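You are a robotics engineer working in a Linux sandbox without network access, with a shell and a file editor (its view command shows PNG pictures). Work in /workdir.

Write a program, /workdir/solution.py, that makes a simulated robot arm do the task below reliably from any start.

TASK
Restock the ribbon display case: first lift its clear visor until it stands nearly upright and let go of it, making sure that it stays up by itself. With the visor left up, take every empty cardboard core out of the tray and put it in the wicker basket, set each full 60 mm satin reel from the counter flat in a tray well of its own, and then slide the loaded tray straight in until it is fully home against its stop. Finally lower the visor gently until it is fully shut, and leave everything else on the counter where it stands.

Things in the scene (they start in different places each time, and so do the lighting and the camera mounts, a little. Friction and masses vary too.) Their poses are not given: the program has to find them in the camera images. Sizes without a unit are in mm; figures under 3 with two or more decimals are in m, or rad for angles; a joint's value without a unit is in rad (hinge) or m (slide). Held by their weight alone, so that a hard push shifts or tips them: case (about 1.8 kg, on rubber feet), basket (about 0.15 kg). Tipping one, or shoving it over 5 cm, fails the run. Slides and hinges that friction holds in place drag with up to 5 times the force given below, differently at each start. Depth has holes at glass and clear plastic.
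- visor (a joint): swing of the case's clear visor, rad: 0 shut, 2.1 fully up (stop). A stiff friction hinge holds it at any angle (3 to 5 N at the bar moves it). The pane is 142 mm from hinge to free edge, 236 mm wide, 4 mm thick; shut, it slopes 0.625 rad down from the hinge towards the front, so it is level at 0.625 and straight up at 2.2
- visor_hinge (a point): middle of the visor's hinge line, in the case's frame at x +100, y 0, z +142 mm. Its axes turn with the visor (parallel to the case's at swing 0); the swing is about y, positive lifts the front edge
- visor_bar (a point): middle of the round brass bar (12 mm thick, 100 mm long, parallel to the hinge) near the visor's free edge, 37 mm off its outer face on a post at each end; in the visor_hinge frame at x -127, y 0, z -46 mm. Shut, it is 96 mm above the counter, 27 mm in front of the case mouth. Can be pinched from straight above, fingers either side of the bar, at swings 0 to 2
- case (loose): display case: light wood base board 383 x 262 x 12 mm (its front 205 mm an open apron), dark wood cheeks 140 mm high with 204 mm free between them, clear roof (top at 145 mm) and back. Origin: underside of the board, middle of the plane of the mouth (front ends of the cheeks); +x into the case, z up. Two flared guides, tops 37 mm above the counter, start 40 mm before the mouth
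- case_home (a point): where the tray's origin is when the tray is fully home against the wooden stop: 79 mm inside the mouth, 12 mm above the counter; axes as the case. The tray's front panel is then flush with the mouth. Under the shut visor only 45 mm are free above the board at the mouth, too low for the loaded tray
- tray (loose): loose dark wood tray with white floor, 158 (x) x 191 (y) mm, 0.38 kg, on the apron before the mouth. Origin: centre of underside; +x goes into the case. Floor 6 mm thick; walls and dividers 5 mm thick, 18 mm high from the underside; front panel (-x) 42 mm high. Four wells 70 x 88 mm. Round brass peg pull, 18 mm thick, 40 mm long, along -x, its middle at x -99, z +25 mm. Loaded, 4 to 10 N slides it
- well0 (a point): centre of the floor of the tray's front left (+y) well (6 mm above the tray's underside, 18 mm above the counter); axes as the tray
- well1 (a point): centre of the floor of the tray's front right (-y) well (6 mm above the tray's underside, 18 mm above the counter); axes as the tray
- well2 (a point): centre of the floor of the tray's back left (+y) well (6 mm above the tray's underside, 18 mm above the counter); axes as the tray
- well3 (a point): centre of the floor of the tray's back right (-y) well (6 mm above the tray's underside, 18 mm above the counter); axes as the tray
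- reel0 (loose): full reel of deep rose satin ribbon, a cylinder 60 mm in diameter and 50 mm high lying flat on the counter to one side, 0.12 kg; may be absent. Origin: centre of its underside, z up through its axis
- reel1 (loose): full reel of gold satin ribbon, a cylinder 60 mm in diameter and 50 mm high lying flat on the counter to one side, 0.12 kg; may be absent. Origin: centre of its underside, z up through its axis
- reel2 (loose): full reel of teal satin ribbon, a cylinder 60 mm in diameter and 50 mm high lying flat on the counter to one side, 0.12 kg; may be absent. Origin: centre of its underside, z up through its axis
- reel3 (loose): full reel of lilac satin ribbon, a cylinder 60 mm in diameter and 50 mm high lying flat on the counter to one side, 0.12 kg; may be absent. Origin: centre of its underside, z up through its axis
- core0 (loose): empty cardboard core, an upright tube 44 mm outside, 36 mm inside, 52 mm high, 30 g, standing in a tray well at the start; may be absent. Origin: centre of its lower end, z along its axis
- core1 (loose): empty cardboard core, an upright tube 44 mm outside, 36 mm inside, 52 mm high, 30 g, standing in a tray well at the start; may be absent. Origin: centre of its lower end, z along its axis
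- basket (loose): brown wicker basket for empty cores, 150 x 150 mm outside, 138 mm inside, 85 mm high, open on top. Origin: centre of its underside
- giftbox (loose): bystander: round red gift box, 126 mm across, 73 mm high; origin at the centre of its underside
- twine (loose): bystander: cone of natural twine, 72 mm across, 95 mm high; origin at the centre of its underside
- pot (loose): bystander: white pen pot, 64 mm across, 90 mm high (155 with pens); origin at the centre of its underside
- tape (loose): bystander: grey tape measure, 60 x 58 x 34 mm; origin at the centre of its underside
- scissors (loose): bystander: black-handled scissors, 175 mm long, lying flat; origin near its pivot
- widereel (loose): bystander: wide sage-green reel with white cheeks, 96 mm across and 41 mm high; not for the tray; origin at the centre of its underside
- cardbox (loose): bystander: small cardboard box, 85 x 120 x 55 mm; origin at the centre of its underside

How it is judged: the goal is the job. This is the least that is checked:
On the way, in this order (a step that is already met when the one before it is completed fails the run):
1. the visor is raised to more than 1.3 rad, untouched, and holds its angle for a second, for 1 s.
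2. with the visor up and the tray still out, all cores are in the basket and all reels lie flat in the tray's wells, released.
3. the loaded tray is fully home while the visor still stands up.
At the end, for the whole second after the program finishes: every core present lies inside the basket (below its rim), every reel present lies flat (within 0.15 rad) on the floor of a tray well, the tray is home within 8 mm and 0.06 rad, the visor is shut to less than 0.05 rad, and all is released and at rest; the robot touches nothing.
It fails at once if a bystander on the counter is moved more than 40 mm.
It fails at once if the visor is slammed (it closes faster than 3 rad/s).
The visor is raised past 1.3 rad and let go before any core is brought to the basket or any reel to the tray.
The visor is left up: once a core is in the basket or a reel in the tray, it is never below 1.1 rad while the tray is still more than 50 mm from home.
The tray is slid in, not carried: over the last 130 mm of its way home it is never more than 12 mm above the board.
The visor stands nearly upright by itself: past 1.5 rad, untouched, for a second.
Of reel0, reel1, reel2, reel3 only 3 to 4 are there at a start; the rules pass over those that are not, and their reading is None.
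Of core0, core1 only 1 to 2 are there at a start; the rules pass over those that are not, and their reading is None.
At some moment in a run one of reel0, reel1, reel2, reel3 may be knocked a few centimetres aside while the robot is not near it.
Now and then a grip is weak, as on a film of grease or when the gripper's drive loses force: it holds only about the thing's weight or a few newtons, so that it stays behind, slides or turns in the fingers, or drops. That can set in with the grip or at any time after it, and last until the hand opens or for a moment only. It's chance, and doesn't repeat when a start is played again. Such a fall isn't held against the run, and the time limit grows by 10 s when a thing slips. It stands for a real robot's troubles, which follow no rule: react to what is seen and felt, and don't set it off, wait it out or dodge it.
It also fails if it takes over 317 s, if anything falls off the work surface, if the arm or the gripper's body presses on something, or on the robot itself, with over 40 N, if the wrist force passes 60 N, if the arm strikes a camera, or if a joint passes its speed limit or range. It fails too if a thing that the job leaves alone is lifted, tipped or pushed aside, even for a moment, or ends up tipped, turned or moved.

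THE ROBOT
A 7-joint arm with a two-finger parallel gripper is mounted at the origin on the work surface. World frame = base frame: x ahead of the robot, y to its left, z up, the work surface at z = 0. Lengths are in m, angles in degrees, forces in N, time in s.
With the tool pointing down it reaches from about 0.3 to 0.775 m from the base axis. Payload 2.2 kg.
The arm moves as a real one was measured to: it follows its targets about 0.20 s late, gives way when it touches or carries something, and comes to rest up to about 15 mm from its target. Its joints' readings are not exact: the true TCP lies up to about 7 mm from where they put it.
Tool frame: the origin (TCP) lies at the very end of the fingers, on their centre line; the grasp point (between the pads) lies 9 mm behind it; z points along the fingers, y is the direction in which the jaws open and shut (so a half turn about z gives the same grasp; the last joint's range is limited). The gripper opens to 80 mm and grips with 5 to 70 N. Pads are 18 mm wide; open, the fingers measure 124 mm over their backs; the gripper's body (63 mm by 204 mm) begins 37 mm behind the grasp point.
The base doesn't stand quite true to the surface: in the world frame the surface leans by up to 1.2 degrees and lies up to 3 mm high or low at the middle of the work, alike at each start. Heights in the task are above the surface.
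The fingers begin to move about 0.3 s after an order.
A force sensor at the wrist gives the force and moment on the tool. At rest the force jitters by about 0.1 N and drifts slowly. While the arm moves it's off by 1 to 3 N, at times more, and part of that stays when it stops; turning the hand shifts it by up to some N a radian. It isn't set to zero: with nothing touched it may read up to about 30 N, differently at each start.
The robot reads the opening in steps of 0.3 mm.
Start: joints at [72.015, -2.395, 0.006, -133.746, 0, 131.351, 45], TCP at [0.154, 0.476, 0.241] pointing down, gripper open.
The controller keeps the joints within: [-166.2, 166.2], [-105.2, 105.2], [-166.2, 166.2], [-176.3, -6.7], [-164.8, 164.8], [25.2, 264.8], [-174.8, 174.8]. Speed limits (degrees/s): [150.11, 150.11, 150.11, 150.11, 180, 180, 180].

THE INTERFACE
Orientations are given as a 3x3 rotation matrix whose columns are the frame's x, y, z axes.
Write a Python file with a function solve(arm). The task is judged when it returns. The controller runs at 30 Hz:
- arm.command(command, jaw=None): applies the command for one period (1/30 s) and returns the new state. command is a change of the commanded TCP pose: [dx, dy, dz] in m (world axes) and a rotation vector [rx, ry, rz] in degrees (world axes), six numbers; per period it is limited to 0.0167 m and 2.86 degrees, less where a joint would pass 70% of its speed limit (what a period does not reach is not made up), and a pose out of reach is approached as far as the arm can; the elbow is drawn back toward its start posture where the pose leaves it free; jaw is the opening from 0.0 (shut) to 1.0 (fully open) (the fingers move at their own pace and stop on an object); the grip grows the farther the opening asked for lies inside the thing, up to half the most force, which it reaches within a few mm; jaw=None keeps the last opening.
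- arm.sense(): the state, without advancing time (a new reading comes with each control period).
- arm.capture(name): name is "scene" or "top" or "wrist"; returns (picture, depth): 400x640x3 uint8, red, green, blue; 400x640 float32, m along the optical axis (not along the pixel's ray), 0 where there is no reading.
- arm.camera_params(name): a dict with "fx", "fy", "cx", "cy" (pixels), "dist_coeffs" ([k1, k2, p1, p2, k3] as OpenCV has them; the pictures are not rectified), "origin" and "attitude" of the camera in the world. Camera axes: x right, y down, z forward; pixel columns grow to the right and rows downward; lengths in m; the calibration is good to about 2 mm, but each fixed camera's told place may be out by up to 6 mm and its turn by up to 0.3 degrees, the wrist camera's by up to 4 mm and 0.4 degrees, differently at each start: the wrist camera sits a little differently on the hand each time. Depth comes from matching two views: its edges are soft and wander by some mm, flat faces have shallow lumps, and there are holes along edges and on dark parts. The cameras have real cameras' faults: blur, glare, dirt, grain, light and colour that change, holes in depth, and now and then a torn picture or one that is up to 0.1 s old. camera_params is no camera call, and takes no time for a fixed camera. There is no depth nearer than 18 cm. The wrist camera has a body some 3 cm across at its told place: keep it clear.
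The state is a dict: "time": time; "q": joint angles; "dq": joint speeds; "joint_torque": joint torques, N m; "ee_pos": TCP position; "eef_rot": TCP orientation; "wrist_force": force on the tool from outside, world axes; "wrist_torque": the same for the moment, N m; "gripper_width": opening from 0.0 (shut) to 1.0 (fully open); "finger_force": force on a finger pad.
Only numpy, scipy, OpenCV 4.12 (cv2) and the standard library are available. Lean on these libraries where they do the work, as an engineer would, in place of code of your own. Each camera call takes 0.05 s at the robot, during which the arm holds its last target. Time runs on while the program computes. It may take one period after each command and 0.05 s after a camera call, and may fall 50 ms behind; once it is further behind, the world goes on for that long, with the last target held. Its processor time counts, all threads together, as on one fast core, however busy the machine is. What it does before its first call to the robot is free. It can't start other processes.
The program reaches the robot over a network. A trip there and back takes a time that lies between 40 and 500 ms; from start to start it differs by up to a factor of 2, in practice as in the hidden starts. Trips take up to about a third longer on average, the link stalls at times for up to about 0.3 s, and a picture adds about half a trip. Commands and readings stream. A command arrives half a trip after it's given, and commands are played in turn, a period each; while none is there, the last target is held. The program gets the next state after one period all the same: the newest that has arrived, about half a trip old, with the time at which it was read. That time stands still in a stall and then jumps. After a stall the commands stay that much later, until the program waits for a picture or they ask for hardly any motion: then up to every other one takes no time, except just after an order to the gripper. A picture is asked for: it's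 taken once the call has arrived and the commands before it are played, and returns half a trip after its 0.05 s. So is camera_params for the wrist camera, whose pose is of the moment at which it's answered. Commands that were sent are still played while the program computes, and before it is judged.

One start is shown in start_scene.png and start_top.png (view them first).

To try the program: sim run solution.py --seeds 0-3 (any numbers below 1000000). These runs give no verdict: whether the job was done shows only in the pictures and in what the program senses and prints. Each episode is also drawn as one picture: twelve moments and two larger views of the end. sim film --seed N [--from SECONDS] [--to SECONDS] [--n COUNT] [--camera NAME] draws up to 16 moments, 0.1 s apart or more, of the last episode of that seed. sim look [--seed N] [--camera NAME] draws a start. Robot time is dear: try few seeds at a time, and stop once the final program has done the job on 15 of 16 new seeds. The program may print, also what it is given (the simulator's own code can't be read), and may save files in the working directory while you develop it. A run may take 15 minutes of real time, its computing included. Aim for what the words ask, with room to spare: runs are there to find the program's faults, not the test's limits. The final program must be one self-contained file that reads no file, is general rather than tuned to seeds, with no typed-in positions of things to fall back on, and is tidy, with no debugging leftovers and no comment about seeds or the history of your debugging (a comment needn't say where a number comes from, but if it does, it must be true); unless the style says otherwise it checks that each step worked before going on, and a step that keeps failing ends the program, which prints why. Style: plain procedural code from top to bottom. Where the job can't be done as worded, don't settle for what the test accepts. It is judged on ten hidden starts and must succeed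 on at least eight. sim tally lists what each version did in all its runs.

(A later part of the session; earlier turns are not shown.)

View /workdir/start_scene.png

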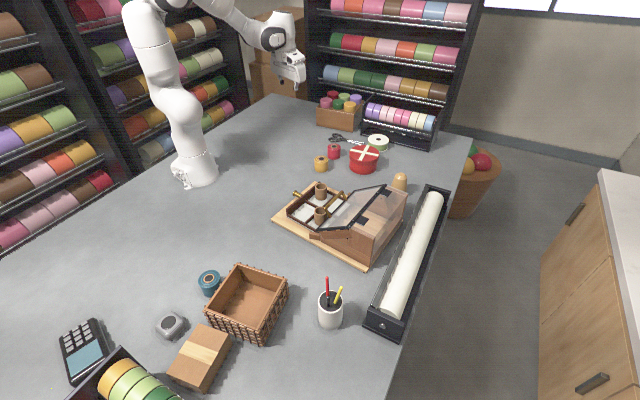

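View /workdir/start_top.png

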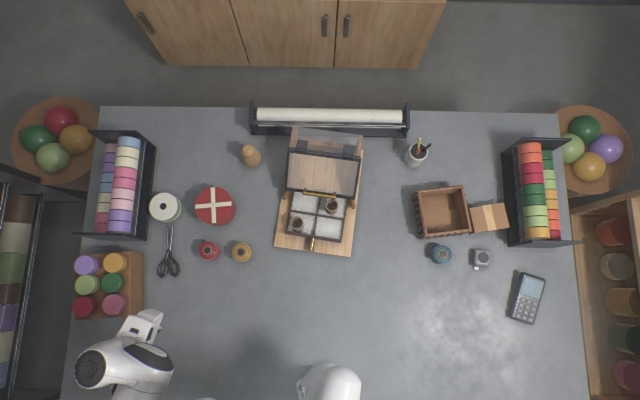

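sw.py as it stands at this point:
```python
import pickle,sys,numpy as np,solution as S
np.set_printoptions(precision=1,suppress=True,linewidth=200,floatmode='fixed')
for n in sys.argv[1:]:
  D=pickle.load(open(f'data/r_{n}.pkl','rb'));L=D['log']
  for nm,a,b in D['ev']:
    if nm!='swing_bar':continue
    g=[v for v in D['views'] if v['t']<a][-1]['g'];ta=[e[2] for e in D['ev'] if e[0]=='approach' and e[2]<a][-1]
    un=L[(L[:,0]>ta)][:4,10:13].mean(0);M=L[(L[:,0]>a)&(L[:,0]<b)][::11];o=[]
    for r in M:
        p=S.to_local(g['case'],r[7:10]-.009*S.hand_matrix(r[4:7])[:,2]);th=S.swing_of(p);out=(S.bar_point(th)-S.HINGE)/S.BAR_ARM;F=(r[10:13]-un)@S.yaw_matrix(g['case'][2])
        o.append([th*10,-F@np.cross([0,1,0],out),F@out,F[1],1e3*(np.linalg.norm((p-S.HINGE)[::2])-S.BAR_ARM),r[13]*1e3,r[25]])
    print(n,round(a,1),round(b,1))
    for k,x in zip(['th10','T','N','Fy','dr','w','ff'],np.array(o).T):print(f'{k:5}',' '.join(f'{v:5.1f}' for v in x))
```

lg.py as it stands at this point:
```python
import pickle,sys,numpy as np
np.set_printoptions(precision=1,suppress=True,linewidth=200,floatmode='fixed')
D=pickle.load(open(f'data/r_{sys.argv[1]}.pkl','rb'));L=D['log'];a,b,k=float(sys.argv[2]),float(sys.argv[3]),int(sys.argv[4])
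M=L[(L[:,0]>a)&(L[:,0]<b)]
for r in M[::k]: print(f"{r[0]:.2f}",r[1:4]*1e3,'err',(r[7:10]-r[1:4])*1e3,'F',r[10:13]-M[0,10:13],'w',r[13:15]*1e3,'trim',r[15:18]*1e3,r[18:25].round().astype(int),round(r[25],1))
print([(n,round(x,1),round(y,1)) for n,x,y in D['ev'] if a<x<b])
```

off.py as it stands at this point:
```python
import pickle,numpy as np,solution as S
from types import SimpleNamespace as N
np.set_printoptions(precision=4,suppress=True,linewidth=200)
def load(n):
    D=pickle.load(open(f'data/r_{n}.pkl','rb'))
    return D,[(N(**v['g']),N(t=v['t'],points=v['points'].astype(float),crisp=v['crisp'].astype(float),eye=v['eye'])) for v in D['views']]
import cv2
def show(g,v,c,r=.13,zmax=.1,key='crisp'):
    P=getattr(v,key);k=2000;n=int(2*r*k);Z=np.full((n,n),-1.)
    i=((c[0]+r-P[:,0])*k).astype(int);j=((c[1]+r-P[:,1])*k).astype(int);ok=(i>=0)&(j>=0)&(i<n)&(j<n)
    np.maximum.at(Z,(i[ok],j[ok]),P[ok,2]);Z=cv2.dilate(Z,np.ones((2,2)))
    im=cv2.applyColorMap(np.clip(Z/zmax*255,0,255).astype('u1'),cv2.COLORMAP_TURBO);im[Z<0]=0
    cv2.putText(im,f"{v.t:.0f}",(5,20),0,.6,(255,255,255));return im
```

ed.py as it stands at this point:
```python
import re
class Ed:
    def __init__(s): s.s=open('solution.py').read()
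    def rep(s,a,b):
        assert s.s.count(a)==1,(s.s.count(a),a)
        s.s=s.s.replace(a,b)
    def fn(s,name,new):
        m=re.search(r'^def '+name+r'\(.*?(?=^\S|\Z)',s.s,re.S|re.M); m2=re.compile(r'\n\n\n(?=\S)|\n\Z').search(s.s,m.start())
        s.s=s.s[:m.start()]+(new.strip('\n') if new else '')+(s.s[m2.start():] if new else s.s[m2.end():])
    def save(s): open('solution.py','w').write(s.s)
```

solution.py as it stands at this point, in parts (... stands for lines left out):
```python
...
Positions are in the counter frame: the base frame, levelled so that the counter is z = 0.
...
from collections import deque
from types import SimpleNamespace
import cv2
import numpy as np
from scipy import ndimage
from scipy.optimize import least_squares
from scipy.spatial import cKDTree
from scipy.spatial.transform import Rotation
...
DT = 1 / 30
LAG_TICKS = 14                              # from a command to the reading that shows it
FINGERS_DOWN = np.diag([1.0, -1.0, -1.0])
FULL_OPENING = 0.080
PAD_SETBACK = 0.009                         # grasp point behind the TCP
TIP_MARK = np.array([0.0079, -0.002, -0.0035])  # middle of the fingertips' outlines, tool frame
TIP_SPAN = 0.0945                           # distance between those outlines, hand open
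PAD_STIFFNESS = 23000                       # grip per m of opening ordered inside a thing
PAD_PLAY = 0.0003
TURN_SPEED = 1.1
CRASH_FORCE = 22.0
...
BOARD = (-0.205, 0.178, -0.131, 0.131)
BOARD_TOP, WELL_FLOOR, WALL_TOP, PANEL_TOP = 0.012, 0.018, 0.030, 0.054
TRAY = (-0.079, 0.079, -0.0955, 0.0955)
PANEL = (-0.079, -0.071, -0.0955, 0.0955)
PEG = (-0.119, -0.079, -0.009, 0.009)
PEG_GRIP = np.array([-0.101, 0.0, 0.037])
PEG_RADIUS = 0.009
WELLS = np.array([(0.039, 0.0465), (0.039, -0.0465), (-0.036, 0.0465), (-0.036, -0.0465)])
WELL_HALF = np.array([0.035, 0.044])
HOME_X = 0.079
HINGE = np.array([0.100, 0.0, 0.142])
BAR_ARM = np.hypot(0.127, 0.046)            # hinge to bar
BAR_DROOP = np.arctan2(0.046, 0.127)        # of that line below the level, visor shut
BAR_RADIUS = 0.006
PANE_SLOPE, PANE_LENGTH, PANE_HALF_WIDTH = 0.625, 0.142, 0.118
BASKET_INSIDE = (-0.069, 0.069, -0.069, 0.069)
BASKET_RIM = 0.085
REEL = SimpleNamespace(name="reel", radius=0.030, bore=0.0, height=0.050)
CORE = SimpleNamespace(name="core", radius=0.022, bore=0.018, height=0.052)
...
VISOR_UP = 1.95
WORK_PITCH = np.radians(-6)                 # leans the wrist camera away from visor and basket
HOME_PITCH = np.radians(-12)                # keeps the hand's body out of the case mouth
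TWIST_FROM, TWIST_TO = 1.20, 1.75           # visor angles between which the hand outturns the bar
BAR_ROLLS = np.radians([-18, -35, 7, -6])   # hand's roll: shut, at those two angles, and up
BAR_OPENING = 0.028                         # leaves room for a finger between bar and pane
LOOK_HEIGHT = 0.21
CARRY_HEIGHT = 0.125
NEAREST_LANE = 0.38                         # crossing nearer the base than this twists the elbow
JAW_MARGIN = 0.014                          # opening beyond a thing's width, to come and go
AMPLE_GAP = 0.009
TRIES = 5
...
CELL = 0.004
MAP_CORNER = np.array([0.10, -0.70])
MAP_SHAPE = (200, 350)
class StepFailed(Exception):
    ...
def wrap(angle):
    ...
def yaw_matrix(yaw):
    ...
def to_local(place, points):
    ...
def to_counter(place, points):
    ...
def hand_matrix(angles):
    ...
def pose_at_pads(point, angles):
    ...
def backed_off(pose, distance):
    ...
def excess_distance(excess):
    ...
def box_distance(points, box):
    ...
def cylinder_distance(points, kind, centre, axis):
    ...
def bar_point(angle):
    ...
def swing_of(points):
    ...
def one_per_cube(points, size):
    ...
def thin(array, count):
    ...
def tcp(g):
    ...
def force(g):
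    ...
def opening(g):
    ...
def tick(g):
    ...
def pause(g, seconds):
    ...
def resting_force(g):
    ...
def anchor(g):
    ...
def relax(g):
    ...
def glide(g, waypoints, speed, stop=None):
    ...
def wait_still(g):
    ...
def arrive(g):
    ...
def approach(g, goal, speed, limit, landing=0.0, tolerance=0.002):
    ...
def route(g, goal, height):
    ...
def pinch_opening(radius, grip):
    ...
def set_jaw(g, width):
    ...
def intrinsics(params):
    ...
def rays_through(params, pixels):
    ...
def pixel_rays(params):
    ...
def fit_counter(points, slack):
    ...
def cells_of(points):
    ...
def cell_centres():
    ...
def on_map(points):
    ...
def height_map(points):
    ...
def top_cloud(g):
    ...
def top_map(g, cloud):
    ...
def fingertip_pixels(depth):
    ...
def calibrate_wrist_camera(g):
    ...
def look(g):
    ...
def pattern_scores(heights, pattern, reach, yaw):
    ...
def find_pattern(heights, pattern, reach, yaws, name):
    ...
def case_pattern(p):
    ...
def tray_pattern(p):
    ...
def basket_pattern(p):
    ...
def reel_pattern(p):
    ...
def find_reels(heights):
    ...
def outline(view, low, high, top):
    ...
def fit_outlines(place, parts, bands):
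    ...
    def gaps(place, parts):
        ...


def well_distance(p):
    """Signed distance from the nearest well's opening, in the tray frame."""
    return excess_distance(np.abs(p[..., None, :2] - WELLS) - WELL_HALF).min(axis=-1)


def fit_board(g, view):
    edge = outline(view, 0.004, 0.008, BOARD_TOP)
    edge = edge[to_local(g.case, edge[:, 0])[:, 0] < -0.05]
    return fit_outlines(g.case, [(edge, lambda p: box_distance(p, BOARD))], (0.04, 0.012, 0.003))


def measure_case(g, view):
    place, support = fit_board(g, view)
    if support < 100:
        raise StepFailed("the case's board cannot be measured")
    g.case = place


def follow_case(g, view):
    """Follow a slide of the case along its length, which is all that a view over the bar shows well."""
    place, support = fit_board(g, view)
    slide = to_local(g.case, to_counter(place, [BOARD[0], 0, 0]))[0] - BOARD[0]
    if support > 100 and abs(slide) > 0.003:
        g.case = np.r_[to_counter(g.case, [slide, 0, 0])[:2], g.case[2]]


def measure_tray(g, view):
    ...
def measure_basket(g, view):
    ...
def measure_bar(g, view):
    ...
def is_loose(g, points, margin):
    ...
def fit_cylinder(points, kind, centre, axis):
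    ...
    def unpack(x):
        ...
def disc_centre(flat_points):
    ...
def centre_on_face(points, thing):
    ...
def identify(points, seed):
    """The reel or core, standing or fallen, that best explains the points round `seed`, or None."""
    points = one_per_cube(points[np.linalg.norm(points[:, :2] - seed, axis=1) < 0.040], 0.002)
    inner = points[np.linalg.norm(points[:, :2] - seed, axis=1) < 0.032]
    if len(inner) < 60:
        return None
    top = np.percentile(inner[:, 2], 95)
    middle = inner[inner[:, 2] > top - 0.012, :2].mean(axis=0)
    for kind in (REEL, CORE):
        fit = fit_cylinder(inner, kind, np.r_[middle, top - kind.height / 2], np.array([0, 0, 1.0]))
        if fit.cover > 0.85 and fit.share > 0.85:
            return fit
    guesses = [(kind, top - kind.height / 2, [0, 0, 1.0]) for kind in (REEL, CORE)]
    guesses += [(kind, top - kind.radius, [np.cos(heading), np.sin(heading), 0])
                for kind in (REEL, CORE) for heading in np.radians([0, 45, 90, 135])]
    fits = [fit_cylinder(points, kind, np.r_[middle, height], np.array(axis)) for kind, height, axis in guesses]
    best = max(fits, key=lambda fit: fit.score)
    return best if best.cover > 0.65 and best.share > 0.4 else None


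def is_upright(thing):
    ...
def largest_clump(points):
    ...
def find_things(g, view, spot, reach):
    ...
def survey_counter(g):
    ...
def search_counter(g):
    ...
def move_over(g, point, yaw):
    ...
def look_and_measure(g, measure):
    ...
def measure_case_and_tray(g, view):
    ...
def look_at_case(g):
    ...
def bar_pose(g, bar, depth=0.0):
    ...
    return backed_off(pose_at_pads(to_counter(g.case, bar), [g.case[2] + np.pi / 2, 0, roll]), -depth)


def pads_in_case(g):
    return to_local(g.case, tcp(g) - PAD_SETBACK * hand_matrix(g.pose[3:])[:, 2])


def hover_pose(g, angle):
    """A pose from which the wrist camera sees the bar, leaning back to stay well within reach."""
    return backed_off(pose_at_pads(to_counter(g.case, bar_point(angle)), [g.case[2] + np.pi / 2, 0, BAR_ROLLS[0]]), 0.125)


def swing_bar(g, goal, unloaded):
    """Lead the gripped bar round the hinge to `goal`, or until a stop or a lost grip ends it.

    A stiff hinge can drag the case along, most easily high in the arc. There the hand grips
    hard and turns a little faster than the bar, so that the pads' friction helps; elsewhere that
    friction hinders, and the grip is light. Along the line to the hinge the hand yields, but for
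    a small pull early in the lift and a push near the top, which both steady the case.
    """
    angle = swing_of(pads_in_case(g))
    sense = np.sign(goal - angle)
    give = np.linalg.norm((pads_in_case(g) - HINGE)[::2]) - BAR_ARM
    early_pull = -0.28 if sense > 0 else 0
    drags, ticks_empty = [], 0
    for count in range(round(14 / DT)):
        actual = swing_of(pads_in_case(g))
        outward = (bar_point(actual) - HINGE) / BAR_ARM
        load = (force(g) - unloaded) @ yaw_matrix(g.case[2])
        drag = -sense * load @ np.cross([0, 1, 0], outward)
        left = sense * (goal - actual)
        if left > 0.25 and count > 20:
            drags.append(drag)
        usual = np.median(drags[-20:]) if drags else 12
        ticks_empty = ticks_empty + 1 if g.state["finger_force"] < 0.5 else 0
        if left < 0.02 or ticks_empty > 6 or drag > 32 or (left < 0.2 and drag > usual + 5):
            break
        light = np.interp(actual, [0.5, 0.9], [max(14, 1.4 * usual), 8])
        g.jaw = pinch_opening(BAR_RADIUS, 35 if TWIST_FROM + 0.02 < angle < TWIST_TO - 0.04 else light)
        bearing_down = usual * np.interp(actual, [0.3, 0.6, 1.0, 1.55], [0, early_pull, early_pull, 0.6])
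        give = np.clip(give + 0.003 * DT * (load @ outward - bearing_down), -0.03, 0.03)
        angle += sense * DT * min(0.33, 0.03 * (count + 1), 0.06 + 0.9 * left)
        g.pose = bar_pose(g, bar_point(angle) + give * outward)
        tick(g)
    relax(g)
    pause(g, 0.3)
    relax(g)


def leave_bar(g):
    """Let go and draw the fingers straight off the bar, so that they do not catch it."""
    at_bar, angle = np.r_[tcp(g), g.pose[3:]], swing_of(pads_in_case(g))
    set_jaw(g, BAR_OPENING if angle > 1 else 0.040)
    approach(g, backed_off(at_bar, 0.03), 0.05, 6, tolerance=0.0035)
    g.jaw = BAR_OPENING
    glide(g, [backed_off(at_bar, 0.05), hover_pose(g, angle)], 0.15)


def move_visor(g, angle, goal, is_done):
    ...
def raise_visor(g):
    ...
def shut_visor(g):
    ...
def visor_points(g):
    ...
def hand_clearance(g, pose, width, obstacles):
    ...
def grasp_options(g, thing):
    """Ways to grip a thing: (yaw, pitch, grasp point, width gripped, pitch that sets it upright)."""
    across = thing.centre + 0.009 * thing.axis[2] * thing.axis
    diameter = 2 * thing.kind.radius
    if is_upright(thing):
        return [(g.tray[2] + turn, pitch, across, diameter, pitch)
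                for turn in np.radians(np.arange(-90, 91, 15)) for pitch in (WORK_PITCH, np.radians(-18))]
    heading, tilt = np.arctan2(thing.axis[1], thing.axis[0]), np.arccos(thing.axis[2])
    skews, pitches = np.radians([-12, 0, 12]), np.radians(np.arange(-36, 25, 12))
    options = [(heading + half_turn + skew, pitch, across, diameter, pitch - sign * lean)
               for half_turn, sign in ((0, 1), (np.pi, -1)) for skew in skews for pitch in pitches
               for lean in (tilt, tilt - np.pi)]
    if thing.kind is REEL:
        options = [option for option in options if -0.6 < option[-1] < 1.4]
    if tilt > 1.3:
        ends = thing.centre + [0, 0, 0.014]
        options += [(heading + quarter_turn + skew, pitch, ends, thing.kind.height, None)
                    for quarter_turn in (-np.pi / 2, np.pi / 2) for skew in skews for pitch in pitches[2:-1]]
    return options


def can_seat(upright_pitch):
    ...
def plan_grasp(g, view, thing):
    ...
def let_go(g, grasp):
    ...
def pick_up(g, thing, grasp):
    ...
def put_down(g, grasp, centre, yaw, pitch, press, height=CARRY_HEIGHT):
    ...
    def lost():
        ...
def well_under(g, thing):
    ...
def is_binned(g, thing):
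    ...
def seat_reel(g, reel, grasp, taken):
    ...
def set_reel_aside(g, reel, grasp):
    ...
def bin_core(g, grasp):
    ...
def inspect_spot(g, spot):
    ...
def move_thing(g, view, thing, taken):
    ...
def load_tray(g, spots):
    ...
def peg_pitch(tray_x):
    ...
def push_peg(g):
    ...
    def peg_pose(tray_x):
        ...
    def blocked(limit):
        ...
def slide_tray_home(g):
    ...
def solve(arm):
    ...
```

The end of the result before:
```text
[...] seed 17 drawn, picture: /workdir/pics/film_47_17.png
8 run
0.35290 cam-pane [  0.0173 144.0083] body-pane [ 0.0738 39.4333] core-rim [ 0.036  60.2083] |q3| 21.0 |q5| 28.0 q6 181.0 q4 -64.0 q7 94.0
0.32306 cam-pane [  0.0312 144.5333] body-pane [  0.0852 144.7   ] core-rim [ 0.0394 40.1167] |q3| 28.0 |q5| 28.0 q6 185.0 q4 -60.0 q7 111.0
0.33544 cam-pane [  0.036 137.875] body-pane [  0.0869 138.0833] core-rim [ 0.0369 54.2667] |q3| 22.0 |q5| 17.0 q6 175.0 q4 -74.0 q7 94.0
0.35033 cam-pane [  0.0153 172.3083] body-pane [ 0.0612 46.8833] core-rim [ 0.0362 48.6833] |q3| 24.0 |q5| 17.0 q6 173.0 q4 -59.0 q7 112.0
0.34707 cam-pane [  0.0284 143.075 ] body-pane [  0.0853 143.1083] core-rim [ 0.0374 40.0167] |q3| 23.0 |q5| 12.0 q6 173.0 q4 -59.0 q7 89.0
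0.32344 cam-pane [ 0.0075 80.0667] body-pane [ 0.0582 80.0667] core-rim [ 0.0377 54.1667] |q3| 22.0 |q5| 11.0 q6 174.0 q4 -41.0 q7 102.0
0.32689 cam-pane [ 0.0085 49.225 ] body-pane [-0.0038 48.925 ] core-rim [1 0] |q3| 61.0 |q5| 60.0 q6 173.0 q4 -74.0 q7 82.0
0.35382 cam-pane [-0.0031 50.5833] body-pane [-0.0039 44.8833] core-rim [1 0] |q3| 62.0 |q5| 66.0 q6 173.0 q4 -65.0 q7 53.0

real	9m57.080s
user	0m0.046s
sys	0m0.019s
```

```bash
cd /workdir; python3 sw.py 0.32344 0.35290 0.34707| grep -v -e ^Fy -e ^w | head -32; python3 lg.py 0.33544 35 42 8 | cut -c1-130; grep -A95 'seed 15: ' o.txt | grep -e find_th -e seated -e plan_ | cut -c1-200; grep -A30 'seed 12: ' o.txt | grep -e find_th -e plan_ 
```

```text
0.32344 14.3 21.4
th10   -0.2  -0.2  -0.2   0.0   1.2   2.4   3.6   4.8   6.0   7.3   8.4   9.6  10.9  12.3  13.9  15.4  17.0  18.1  19.1  19.6
T      -2.9  -2.9   5.3   9.1   9.0   9.8   9.5   9.7  10.0   9.2   8.7   9.1   8.8   8.5   6.5   6.8   8.2   6.9   9.3   9.2
N       1.8   1.9   1.5   1.0   1.3   1.1   1.5   1.8   1.4  -3.9  -0.6  -0.7 -11.0  -6.2  -2.5   0.1   5.6   3.3   3.0   6.4
dr     -1.7  -1.5  -1.5  -1.6  -1.8  -1.7  -1.4  -0.8   0.0   1.2   2.2   3.3   2.6   2.5   2.7   2.8   3.9   2.1   3.2   5.1
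ff     16.3  16.9  17.0  14.6  14.4  14.4  14.3  14.3  14.3  13.1  11.4  10.0  35.0  35.0  35.0  35.0   9.8   9.1   9.1   9.2
0.32344 33.7 35.6
th10   19.6  19.6  19.8  20.5  21.0  21.2
T      -2.7   5.3  10.2   9.5   9.9   8.1
N      -0.5   3.7   5.0   5.0   5.3   2.6
dr     -5.5  -5.6  -4.8  -2.2  -0.4   1.0
ff     16.4  11.8   9.2   9.1   9.1   9.0
0.32344 204.8 211.9
th10   19.4  19.4  19.1  18.5  17.8  16.4  14.9  13.5  12.4  11.5  10.3   9.1   8.0   6.8   5.5   4.3   3.0   1.7   0.6   0.1
T      -3.5  -0.7  -8.3  -5.1  -5.3  -5.3  -4.2  -4.6  -7.1  -7.9  -7.3  -6.5  -7.3  -7.0  -7.0  -7.9  -7.5  -8.0  -7.2 -16.6
N      -1.2   2.6   5.5   6.4   6.1   5.4   4.9   4.7   0.1   3.1   3.4  -4.5   0.5   1.2  -4.4  -1.7  -1.3  -0.5  -0.4   4.6
dr      2.7   2.6   2.3   2.7   2.4   2.2   2.2   2.3   2.3   2.5   3.0   3.5   3.4   2.4   1.7   1.0  -0.3  -1.2  -1.7  -1.9
ff     16.3  11.8   9.3   9.1  35.0  35.0  35.0  35.0   9.1   9.1   9.1   9.2   9.1  10.2  11.9  13.5  14.5  14.4  14.4  14.4
0.35290 14.7 21.8
th10   -0.3  -0.3  -0.3  -0.2   0.8   2.0   3.2   4.3   5.5   6.8   7.9   9.1  10.3  11.7  13.3  14.9  16.5  17.8  19.0  19.7
T      -2.1  -2.2   2.8  10.3   9.6   9.4   9.6  10.2  10.1   9.7   9.4  10.3  10.4   8.7   6.7   6.8   8.1   8.7   8.7   7.9
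N       1.1   1.2   2.2   0.6   0.4   1.2   1.7   2.2   2.4  -1.7  -2.7   0.9  -0.2  -8.3  -3.7  -1.0   7.1   6.2   4.8   3.8
dr     -1.8  -1.7  -1.6  -1.8  -2.1  -2.3  -2.2  -2.0  -1.4  -0.5   0.4   1.3   1.5   1.5   1.4   1.5   2.4   3.9   5.5   6.5
ff     16.3  16.3  17.0  15.1  14.4  14.3  13.9  14.3  14.3  14.0  12.3  10.8  31.4  35.0  35.0  35.0  18.4   9.2   9.1   9.1
0.35290 155.0 162.5
th10   19.8  19.8  19.8  18.7  17.5  17.3  15.9  14.4  12.9  11.6  10.9   9.7   8.6   7.6   6.4   5.2   4.1   2.9   1.8   0.7   0.3
T      -1.6  -0.6  -7.4  -8.1  -6.2  -5.2  -5.1  -4.2  -4.3  -6.1  -7.3  -7.0  -6.5  -7.4  -7.1  -7.2  -7.6  -7.0  -8.0  -7.4 -15.8
N       0.9   2.7   7.7   4.5   4.8   4.5   3.5   2.7   1.8  -2.5   0.1  -0.1  -3.8   0.3   0.4  -5.2  -1.7  -1.4  -0.3  -1.0   3.6
dr      1.8   1.7   1.3   1.8   2.7   2.5   2.4   2.3   2.4   2.3   2.4   2.8   3.1   3.1   2.4   2.0   1.4   0.0  -1.0  -1.6  -1.8
ff     16.3  16.3   9.3   9.3   9.1  35.0  35.0  35.0  35.0  10.0   9.2   9.2   9.3   9.1   9.9  11.8  13.4  14.4  14.4  14.4  14.3
0.34707 14.2 21.3
th10   -0.3  -0.3  -0.2   0.0   1.2   2.4   3.6   4.7   6.0   7.2   8.3   9.6  10.8  12.3  13.9  15.4  17.0  18.1  19.1  19.7
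35.03 [507.2  45.1 120.2] err [-2.6 -8.2 22.8] F [0.0 0.0 0.0] w [58.1 58.0] trim [-0.0 -0.0  0.0] [  -3    9    5 -136   15  145 
35.30 [507.0  47.0 111.0] err [-0.6 -3.9  8.3] F [-0.3 -1.2 -0.8] w [58.1 58.0] trim [-0.0 -0.0  0.0] [  -4   13    6 -134   16  1
35.57 [507.0  47.0 111.0] err [ 0.1 -1.3 -5.2] F [ 0.8  0.1 -0.5] w [58.1 58.0] trim [-0.0 -0.0  0.0] [  -4   15    7 -133   16  1
35.83 [507.0  47.0 111.0] err [ 1.9 -1.3 -4.2] F [ 0.8 -0.4 -0.1] w [58.1 58.0] trim [-0.0 -0.0  0.0] [  -4   16    7 -133   16  1
36.10 [508.9  46.5 103.3] err [ 0.1 -0.8  3.6] F [ 0.6 -0.6 -0.1] w [58.1 58.0] trim [-3.3  2.5  4.4] [  -4   16    7 -133   16  1
36.36 [508.6  49.6  88.9] err [ 0.4 -2.4 16.5] F [ 0.9 -0.5 -0.2] w [58.1 58.0] trim [-4.0  2.7  4.5] [  -4   16    7 -133   16  1
36.63 [508.3  52.5  74.8] err [ 0.2 -2.0 17.4] F [ 0.5 -0.5 -0.6] w [58.1 58.0] trim [-5.1  2.5  4.5] [  -4   18    7 -133   16  1
36.90 [508.1  54.4  65.9] err [-0.9 -1.4 11.1] F [ 0.8 -0.6 -0.5] w [58.1 58.0] trim [-5.3  4.1  4.8] [  -4   20    8 -133   17  1
37.16 [508.0  55.6  60.3] err [-1.7  0.6  7.7] F [ 1.1 -0.1 -0.4] w [58.1 58.0] trim [-5.4  2.4  4.5] [  -4   21    8 -133   17  1
37.43 [507.9  56.6  55.6] err [-2.1 -0.3  6.8] F [ 0.8 -0.9 -0.4] w [58.1 58.0] trim [-5.3  4.9  5.0] [  -4   21    8 -133   17  1
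37.69 [507.8  57.0  53.6] err [-2.5  2.0  4.9] F [ 0.5 -0.6 -0.2] w [58.1 58.0] trim [-4.9  2.0  4.4] [  -4   22    8 -133   17  1
37.97 [507.8  57.3  52.2] err [-2.8  1.5  3.4] F [ 0.5 -0.5 -0.3] w [58.1 58.0] trim [-4.6  4.4  4.9] [  -4   22    8 -133   17  1
38.23 [507.8  57.5  51.2] err [-2.9  2.2  3.6] F [ 0.5 -0.5 -0.5] w [58.1 58.0] trim [-4.0  1.7  4.3] [  -4   23    8 -133   17  1
38.49 [507.7  57.7  50.6] err [-2.7  2.0  3.6] F [-0.6 -0.3  1.6] w [58.1 58.0] trim [-3.9  3.5  4.7] [  -4   23    8 -133   17  1
38.77 [507.7  57.9  49.6] err [-2.7  1.8  4.7] F [-0.5 -0.8  1.4] w [58.1 58.0] trim [-3.3  1.3  4.2] [  -4   23    8 -133   17  1
39.02 [507.7  58.0  49.0] err [-2.7  1.6  5.2] F [-0.6 -0.5  2.0] w [58.1 58.0] trim [-3.1  2.7  4.5] [  -4   23    9 -133   17  1
39.30 [507.7  58.2  48.0] err [-2.7  1.5  6.2] F [-0.9 -0.7  2.8] w [58.1 58.0] trim [-2.6  0.9  4.1] [  -4   23    9 -133   17  1
39.57 [507.7  58.3  47.4] err [-2.7  1.3  6.7] F [-1.2 -0.2  3.4] w [58.1 58.0] trim [-2.4  2.0  4.3] [  -4   23    9 -133   17  1
39.83 [507.7  58.5  46.5] err [-2.6  1.1  7.6] F [-1.4 -0.8  4.0] w [58.1 58.0] trim [-1.9  0.5  4.0] [  -4   23    9 -133   17  1
40.09 [507.6  58.7  45.9] err [-2.6  0.9  8.2] F [-1.9 -0.4  4.7] w [58.1 58.0] trim [-1.8  1.3  4.2] [  -4   23    9 -133   17  1
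40.36 [507.6  58.9  45.0] err [-2.5  0.8  9.1] F [-2.2 -0.9  5.3] w [58.1 58.0] trim [-1.3  0.1  3.9] [  -4   23    9 -133   17  1
40.62 [507.6  59.0  44.4] err [-2.5  0.6  9.7] F [-2.5 -0.5  6.0] w [58.1 58.0] trim [-1.1  0.7  4.0] [  -4   23    9 -133   17  1
40.90 [507.6  59.2  43.6] err [-2.4  0.5 10.5] F [-2.6 -0.7  6.3] w [58.1 58.0] trim [-0.7 -0.3  3.8] [  -4   23    9 -133   17  1
41.16 [507.6  59.3  42.9] err [-2.0  0.4 11.1] F [-2.8 -0.5  7.0] w [58.1 58.0] trim [-0.9  0.1  3.9] [  -5   23    9 -133   17  1
41.43 [505.6  59.7  54.0] err [0.1 0.1 0.1] F [-2.2 -0.6  4.9] w [58.1 58.0] trim [0.0 0.0 0.0] [  -5   23    9 -133   17  153  -6
41.69 [505.6  59.7  54.0] err [0.3 0.2 0.2] F [-1.9 -0.7  3.1] w [58.1 58.0] trim [0.0 0.0 0.0] [  -5   23    9 -133   17  153  -6
41.97 [505.6  59.7  54.0] err [0.3 0.2 0.2] F [-1.6 -0.6  2.9] w [58.1 58.0] trim [0.0 0.0 0.0] [  -5   23    9 -133   17  153  -6
[('approach', 35.3, 41.2), ('set_jaw', 41.2, 41.9)]
    [  46.2]    find_things core w2[  6.  -15.4] z45 t0.00 c1.00 s1.00 | core w1[-2.9  0.7] z45 t0.01 c1.00 s1.00
    [  46.2] 0 of 4 reels seated, 0 of 2 cores in the basket
    [  46.2]    plan_grasp [-5. -6.] up -6 gap 13
    [  62.2]    find_things core [590.5 377.8] z32 t0.02 c1.00 s1.00
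    [  64.8]    find_things core w1[-2.7  0.9] z45 t0.01 c1.00 s1.00
    [  64.8] 0 of 4 reels seated, 1 of 2 cores in the basket
    [  64.8]    plan_grasp [-5. -6.] up -6 gap 13
    [  73.1]    find_things core w1[5.4 2.6] z45 t0.00 c1.00 s1.00
    [  73.1] 0 of 4 reels seated, 1 of 2 cores in the basket
    [  73.1]    plan_grasp [-5. -6.] up -6 gap 11
    [  90.3]    find_things core [589.8 376.9] z32 t0.02 c1.00 s0.98
    [  93.4]    find_things none
    [  93.4] 0 of 4 reels seated, 1 of 2 cores in the basket
    [  96.5]    find_things reel [ 480.6 -314.3] z26 t0.01 c1.00 s0.95
    [  96.5]    plan_grasp [-5. -6.] up -6 gap 14
    [ 112.2]    find_things reel w1[ 2.  -0.8] z44 t0.02 c1.00 s0.96
    [ 112.2] 1 of 4 reels seated, 1 of 2 cores in the basket
    [ 115.2]    find_things reel [428.8 273.8] z26 t0.01 c0.97 s0.96
    [ 115.2]    plan_grasp [-5. -6.] up -6 gap 16
    [ 130.9]    find_things reel w0[ 1.2 -0.9] z44 t0.01 c1.00 s0.96 | reel w1[ 2.  -0.4] z44 t0.01 c1.00 s0.96
    [ 130.9] 2 of 4 reels seated, 1 of 2 cores in the basket
    [ 134.6]    find_things reel [ 422.3 -382.1] z26 t0.00 c1.00 s0.95
    [ 134.6]    plan_grasp [-5. -6.] up -6 gap 37
    [ 150.4]    find_things reel w3[1.9 0.8] z44 t0.00 c1.00 s0.96 | reel w0[ 0.5 -0.4] z44 t0.00 c1.00 s0.96 | reel w1[ 1.8 -0.2] z44 t0.00 c1.00 s0.96
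    [ 150.4] 3 of 4 reels seated, 1 of 2 cores in the basket
    [ 153.8]    find_things reel [407.6 378.5] z26 t0.01 c0.99 s0.96
    [ 153.8]    plan_grasp [-5. -6.] up -6 gap 17
    [ 169.2]    find_things reel w3[1.5 0.8] z44 t0.00 c1.00 s0.96 | reel w2[ 2.  -0.1] z44 t0.00 c1.00 s0.97 | reel w0[ 0.8 -0.8] z44 t0.01 c1.00 s0.97 | reel w1[ 1.9 -0.2] z44 t0.01 c1.00 s0.96
    [ 169.2] 4 of 4 reels seated, 1 of 2 cores in the basket
    [ 177.9]    find_things core [589.3 377.3] z32 t0.04 c1.00 s0.99 | core [534.8 376.1] z32 t0.01 c1.00 s1.00
    [  32.6]    find_things core w2[-0.3 -2.9] z47 t0.15 c0.71 s1.00
    [  32.6]    plan_grasp [ 96. -12.] up -20 gap -3
    [  45.7]    find_things core w2[0.8 0.4] z45 t0.01 c1.00 s1.00
    [  45.7]    plan_grasp [ 2. -6.] up -6 gap 12
    [  62.5]    find_things core [ 594.3 -369.5] z32 t0.02 c1.00 s1.00
    [  66.1]    find_things none
```

```bash
cd /workdir; python3 - <<'E'
from off import *
D,V=load('0.32344');c0=V[1][0].case
for g,v in V[1:5]:
    P=S.to_local(c0,v.crisp);m=(abs(P[:,2]-.054)<.002)&(P[:,0]<-.11)&(abs(P[:,1])>.075)&(abs(P[:,1])<.09);m2=(abs(P[:,2]-.03)<.002)&(abs(P[:,0]+.07)<.03)&(abs(P[:,1])>.02)&(abs(P[:,1])<.08)
    print(v.t,g.case,m.sum(),np.median(P[m,0]),np.median(P[m2,0]))
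fc=S.fit_cylinder
def f(p,k,c,a):
    r=fc(p,k,c,a);print('   ',len(p),k.name,c,r.centre,r.axis,round(r.cover,2),round(r.share,2));return r
S.fit_cylinder=f
g,v=[x for x in V if abs(x[1].t-90.3)<1][0];S.measure_basket(g,v);S.find_things(g,v,g.basket[:2],.09);a=show(g,v,g.basket,r=.1)
D,V=load('0.33544');g,v=[x for x in V if abs(x[1].t-32.3)<1][0];print();S.find_things(g,v,g.tray[:2],.13);cv2.imwrite('m.png',cv2.resize(np.hstack([a,show(g,v,g.tray,r=.1)]),None,fx=2,fy=2))
E
```

View /workdir/m.png

```text
9.15 [ 0.6262 -0.0203 -0.1108] 644 -0.15712391128645314 -0.08100507316714962
27.3 [ 0.6262 -0.0203 -0.1108] 95 -0.1296510290598297 -0.05574799893128463
41.5083 [ 0.6493 -0.0229 -0.1108] 114 -0.12997777454645718 -0.0563593432395768
43.0 [ 0.6626 -0.0244 -0.1108] 122 -0.12925225956498676 -0.0561542149284969
    414 reel [0.5313 0.3771 0.0336] [0.5472 0.3756 0.0326] [-0.0066  0.0094  0.9999] 0.35 0.94
    414 core [0.5313 0.3771 0.0326] [0.537  0.3752 0.0351] [-0.1495  0.0947  0.9842] 0.58 1.0
    414 reel [0.5313 0.3771 0.0336] [0.5472 0.3756 0.0326] [-0.0066  0.0094  0.9999] 0.35 0.94
    414 core [0.5313 0.3771 0.0326] [0.537  0.3752 0.0351] [-0.1495  0.0947  0.9842] 0.58 1.0
    414 reel [0.5313 0.3771 0.0286] [0.5425 0.3758 0.0306] [-0.9868  0.1615  0.0115] 0.21 0.71
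    414 reel [0.5313 0.3771 0.0286] [0.5425 0.3758 0.0306] [-0.9869  0.1611  0.0115] 0.21 0.71
    414 reel [0.5313 0.3771 0.0286] [0.5472 0.376  0.0326] [-0.0021  0.0173  0.9998] 0.35 0.95
    414 reel [0.5313 0.3771 0.0286] [0.5425 0.3758 0.0306] [-0.9868  0.1615  0.0115] 0.21 0.71
    414 core [0.5313 0.3771 0.0366] [0.5355 0.3798 0.0414] [ 0.6114 -0.7886  0.0657] 0.08 0.67
    414 core [0.5313 0.3771 0.0366] [0.5346 0.3723 0.0411] [0.155  0.9869 0.044 ] 0.25 0.73
    414 core [0.5313 0.3771 0.0366] [0.5351 0.3711 0.0415] [0.0814 0.9966 0.0084] 0.25 0.74
    414 core [0.5313 0.3771 0.0366] [0.535  0.3787 0.0414] [ 0.1595 -0.9864  0.0395] 0.17 0.74
    169 reel [0.5894 0.3779 0.0341] [0.5902 0.3666 0.0325] [-0.0095 -0.011   0.9999] 0.38 0.96
    169 core [0.5894 0.3779 0.0331] [0.5898 0.3769 0.0319] [ 0.0182 -0.0081  0.9998] 1.0 0.98

    387 reel [0.5052 0.0624 0.0464] [0.516  0.0509 0.0453] [-0.0023 -0.0075  1.    ] 0.32 0.97
    387 core [0.5052 0.0624 0.0454] [0.506  0.0563 0.0473] [-0.0151  0.1438  0.9895] 0.71 1.0
    387 reel [0.5052 0.0624 0.0464] [0.516  0.0509 0.0453] [-0.0023 -0.0075  1.    ] 0.32 0.97
    387 core [0.5052 0.0624 0.0454] [0.506  0.0563 0.0473] [-0.0151  0.1438  0.9895] 0.71 1.0
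    387 reel [0.5052 0.0624 0.0414] [0.5129 0.0544 0.0438] [-0.6886  0.7242  0.0357] 0.17 0.67
    387 reel [0.5052 0.0624 0.0414] [0.5158 0.051  0.0422] [0.9962 0.0875 0.0039] 0.12 0.47
    387 reel [0.5052 0.0624 0.0414] [0.5129 0.0544 0.0438] [-0.6886  0.7243  0.0357] 0.17 0.67
    387 reel [0.5052 0.0624 0.0414] [0.5129 0.0544 0.0438] [-0.6886  0.7243  0.0357] 0.17 0.67
    387 core [0.5052 0.0624 0.0494] [0.5048 0.0565 0.0541] [-0.7353 -0.6777  0.0052] 0.29 0.75
    387 core [0.5052 0.0624 0.0494] [0.5117 0.0625 0.0542] [-0.6887 -0.725   0.0107] 0.29 0.75
    387 core [0.5052 0.0624 0.0494] [0.5108 0.0617 0.0539] [-0.5876 -0.8089  0.0208] 0.25 0.76
    387 core [0.5052 0.0624 0.0494] [0.5135 0.0632 0.0543] [0.8516 0.5225 0.0427] 0.29 0.74
```

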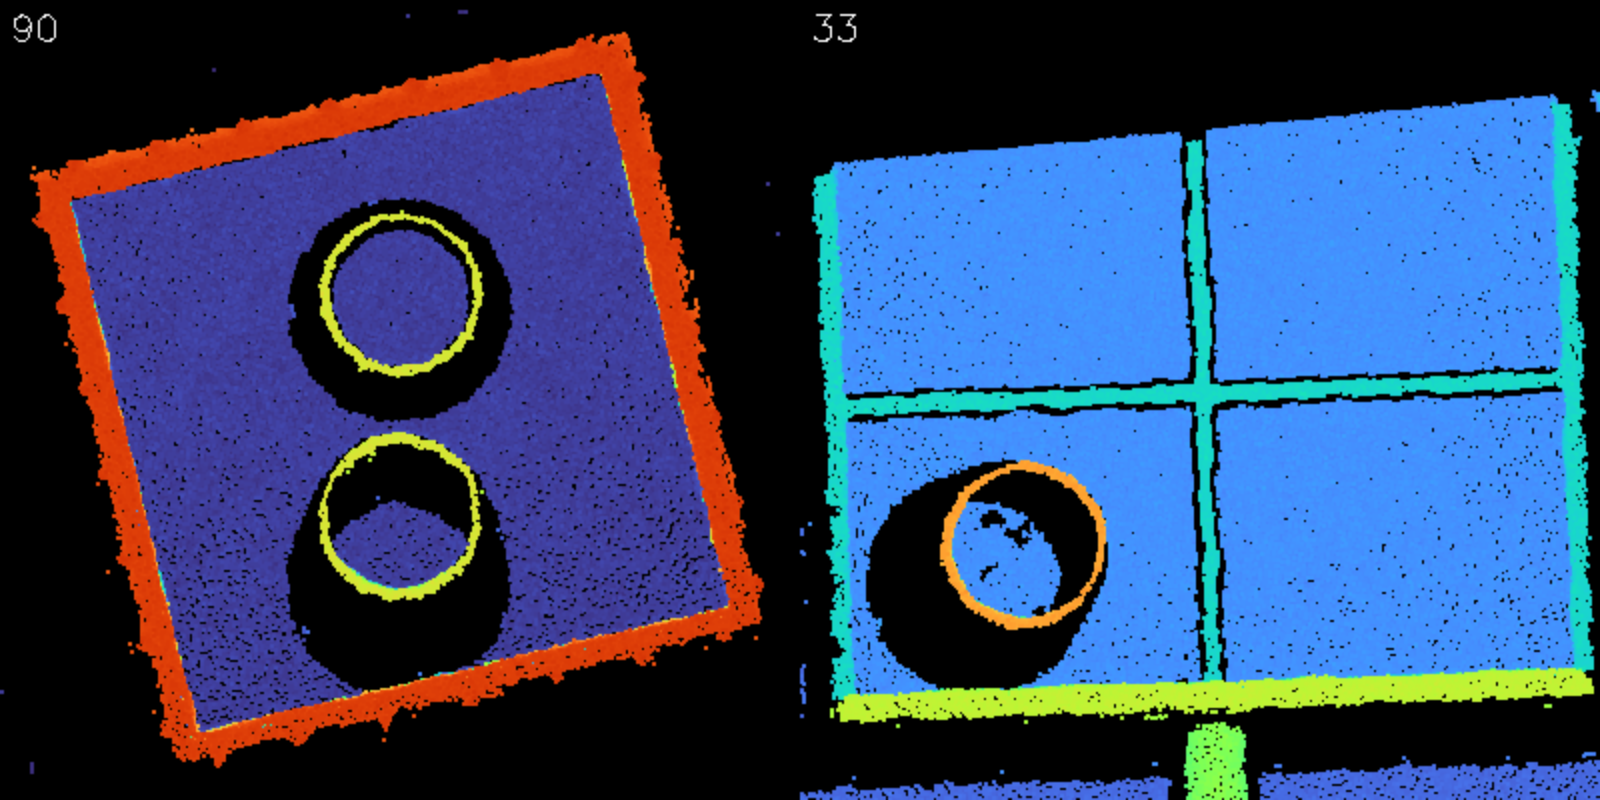

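```bash
cd /workdir; python3 - <<'E'
from ed import Ed
import re
e=Ed()
e.rep("middle = inner[inner[:, 2] > top - 0.012, :2].mean(axis=0)","middle = np.percentile(inner[:, :2], [1, 99], axis=0).mean(axis=0)")
e.fn('fit_board','''
def fit_board(g, view):
    """The case's place by its apron's outline, or None if the view does not pin that down."""
    edge = outline(view, 0.004, 0.008, BOARD_TOP)
    edge = edge[to_local(g.case, edge[:, 0])[:, 0] < -0.05]
    place, support = fit_outlines(g.case, [(edge, lambda p: box_distance(p, BOARD))], (0.04, 0.012, 0.003))
    x, y, _ = to_local(place, edge[:, 1]).T
    on_front = np.sum((np.abs(x - BOARD[0]) < 0.002) & (np.abs(y) < BOARD[3] - 0.01))
    return place if support > 100 and on_front > 25 and np.linalg.norm((place - g.case)[:2]) < 0.06 else None
''')
e.rep('''    place, support = fit_board(g, view)
    if support < 100:''','''    place = fit_board(g, view)
    if place is None:''')
e.rep('''    place, support = fit_board(g, view)
    slide = to_local(g.case, to_counter(place, [BOARD[0], 0, 0]))[0] - BOARD[0]
    if support > 100 and abs(slide) > 0.003:
        g.case = np.r_[to_counter(g.case, [slide, 0, 0])[:2], g.case[2]]''','''    place = fit_board(g, view)
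    if place is not None:
        slide = to_local(g.case, to_counter(place, [BOARD[0], 0, 0]))[0] - BOARD[0]
        if abs(slide) > 0.003:
            g.case = np.r_[to_counter(g.case, [slide, 0, 0])[:2], g.case[2]]''')
e.fn('hover_pose','''
def hover_pose(g, angle):
    """A pose, well within reach, from which the wrist camera sees the bar and the whole apron."""
    return np.r_[to_counter(g.case, bar_point(angle) + [-0.045, 0, 0.11]), g.case[2] + np.pi / 2, 0, BAR_ROLLS[-1]]
''')
e.rep("early_pull, early_pull, 0.6])","early_pull, early_pull, 0.8])")
e.rep('''    if is_upright(thing):
        return [(g.tray[2] + turn, pitch, across, diameter, pitch)
                for turn in np.radians(np.arange(-90, 91, 15)) for pitch in (WORK_PITCH, np.radians(-18))]
    heading, tilt = np.arctan2(thing.axis[1], thing.axis[0]), np.arccos(thing.axis[2])
''','''    heading, tilt = np.arctan2(thing.axis[1], thing.axis[0]), np.arccos(thing.axis[2])
    if tilt < 0.3:
        # The closing jaws take out the part of the tilt that lies across them.
        tilt = 0 if is_upright(thing) else tilt
        return [(yaw, pitch + tilt * np.cos(heading - yaw), across, diameter, pitch)
                for yaw in g.tray[2] + np.radians(np.arange(-90, 91, 15)) for pitch in (WORK_PITCH, np.radians(-18))]
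''')
e.save()
E
cat > reg.py <<'E'
from off import *
import sys
for n in sys.argv[1:]:
    D,V=load(n);out=[]
    for g,v in V[1:]:
        if abs(g.pose[3])>1: continue
        c=v.eye[:2]-[.03,0]
        if abs(v.eye[1]-g.basket[1])<.05 and v.eye[0]>.55: S.measure_basket(g,v);c=g.basket[:2]
        T=S.find_things(g,v,c,.12)
        out.append(f"{v.t:.0f}:"+','.join(f"{t.kind.name[0]}{np.arccos(t.axis[2]):.2f}/{t.cover:.1f}" for t in T if t.kind is S.CORE or t.axis[2]<.995 or t.cover<.9)+f"({len(T)})")
    print(n,' '.join(out))
E
python3 reg.py 0.32344 0.33544 0.35290 0.35033 0.34707 0.32638 0.32306 0.31706
```

```text
0.32344 46:c0.01/1.0,c0.00/1.0(2) 62:c0.02/1.0(1) 65:c0.01/1.0(1) 73:c0.00/1.0(1) 90:c0.01/1.0,c0.01/1.0(2) 93:(0) 96:(2) 112:(1) 115:(2) 131:(2) 135:(1) 150:(3) 154:(1) 169:(4) 178:c0.03/1.0,c0.01/1.0(2) 181:(4) 195:(0)
0.33544 33:c0.00/1.0(1) 46:c0.01/1.0(1) 63:c0.01/1.0(1) 66:(0) 69:(2) 84:(1) 88:(1) 105:(2) 108:r0.01/0.9(1) 124:(3) 125:(3) 140:(0)
0.35290 33:c0.01/1.0,c0.01/1.0(2) 49:c0.01/1.0,r0.02/0.7(2) 52:c0.01/1.0(1) 68:c0.01/1.0,c0.00/1.0,r0.02/0.7(3) 71:(0) 74:(2) 90:(1) 93:(1) 109:(2) 113:r0.00/0.9(1) 129:(3) 130:(3) 146:(0)
0.35033 32:c0.01/1.0,c0.02/1.0(2) 40:c0.01/1.0,c0.00/1.0(2) 57:c0.01/1.0(1) 60:c0.01/1.0(1) 76:c0.02/1.0,c0.01/1.0(2) 79:(0) 82:(1) 98:(1) 101:(2) 117:(2) 120:(1) 137:(3) 141:(1) 157:(4) 158:(4) 174:(0)
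0.34707 32:c0.00/1.0(1) 48:c0.01/1.0(1) 51:(0) 54:(2) 70:(1) 73:(2) 89:(2) 93:(1) 109:(3) 112:(1) 129:(4) 130:(4) 145:(0)
0.32638 31:c0.01/1.0(1) 43:(0) 46:(0) 50:(2) 66:r1.25/1.0(1) 82:(0) 85:(1) 100:r0.46/1.0(1) 116:(0) 119:(1) 135:r0.27/1.0(1) 151:(0) 154:(1) 169:(1) 171:(1) 173:(1) 174:(1) 177:(1) 193:(2) 196:(1) 213:(3) 222:c1.57/1.0(1)
0.32306 31:c0.01/1.0(1) 48:c0.03/1.0,r0.01/0.8(2) 51:(0) 54:(1) 71:(1) 73:(2) 89:(2) 93:r0.02/0.9(1) 110:(3) 114:(1) 130:(4) 131:(4) 147:(0)
0.31706 31:c0.00/1.0,c0.01/1.0(2) 47:c0.01/1.0(1) 51:c0.01/1.0(1) 68:c0.01/1.0,c0.01/1.0(2) 70:(0) 73:(1) 89:(1) 92:(2) 107:(2) 111:(1) 126:(3) 128:(3) 143:(0)
```

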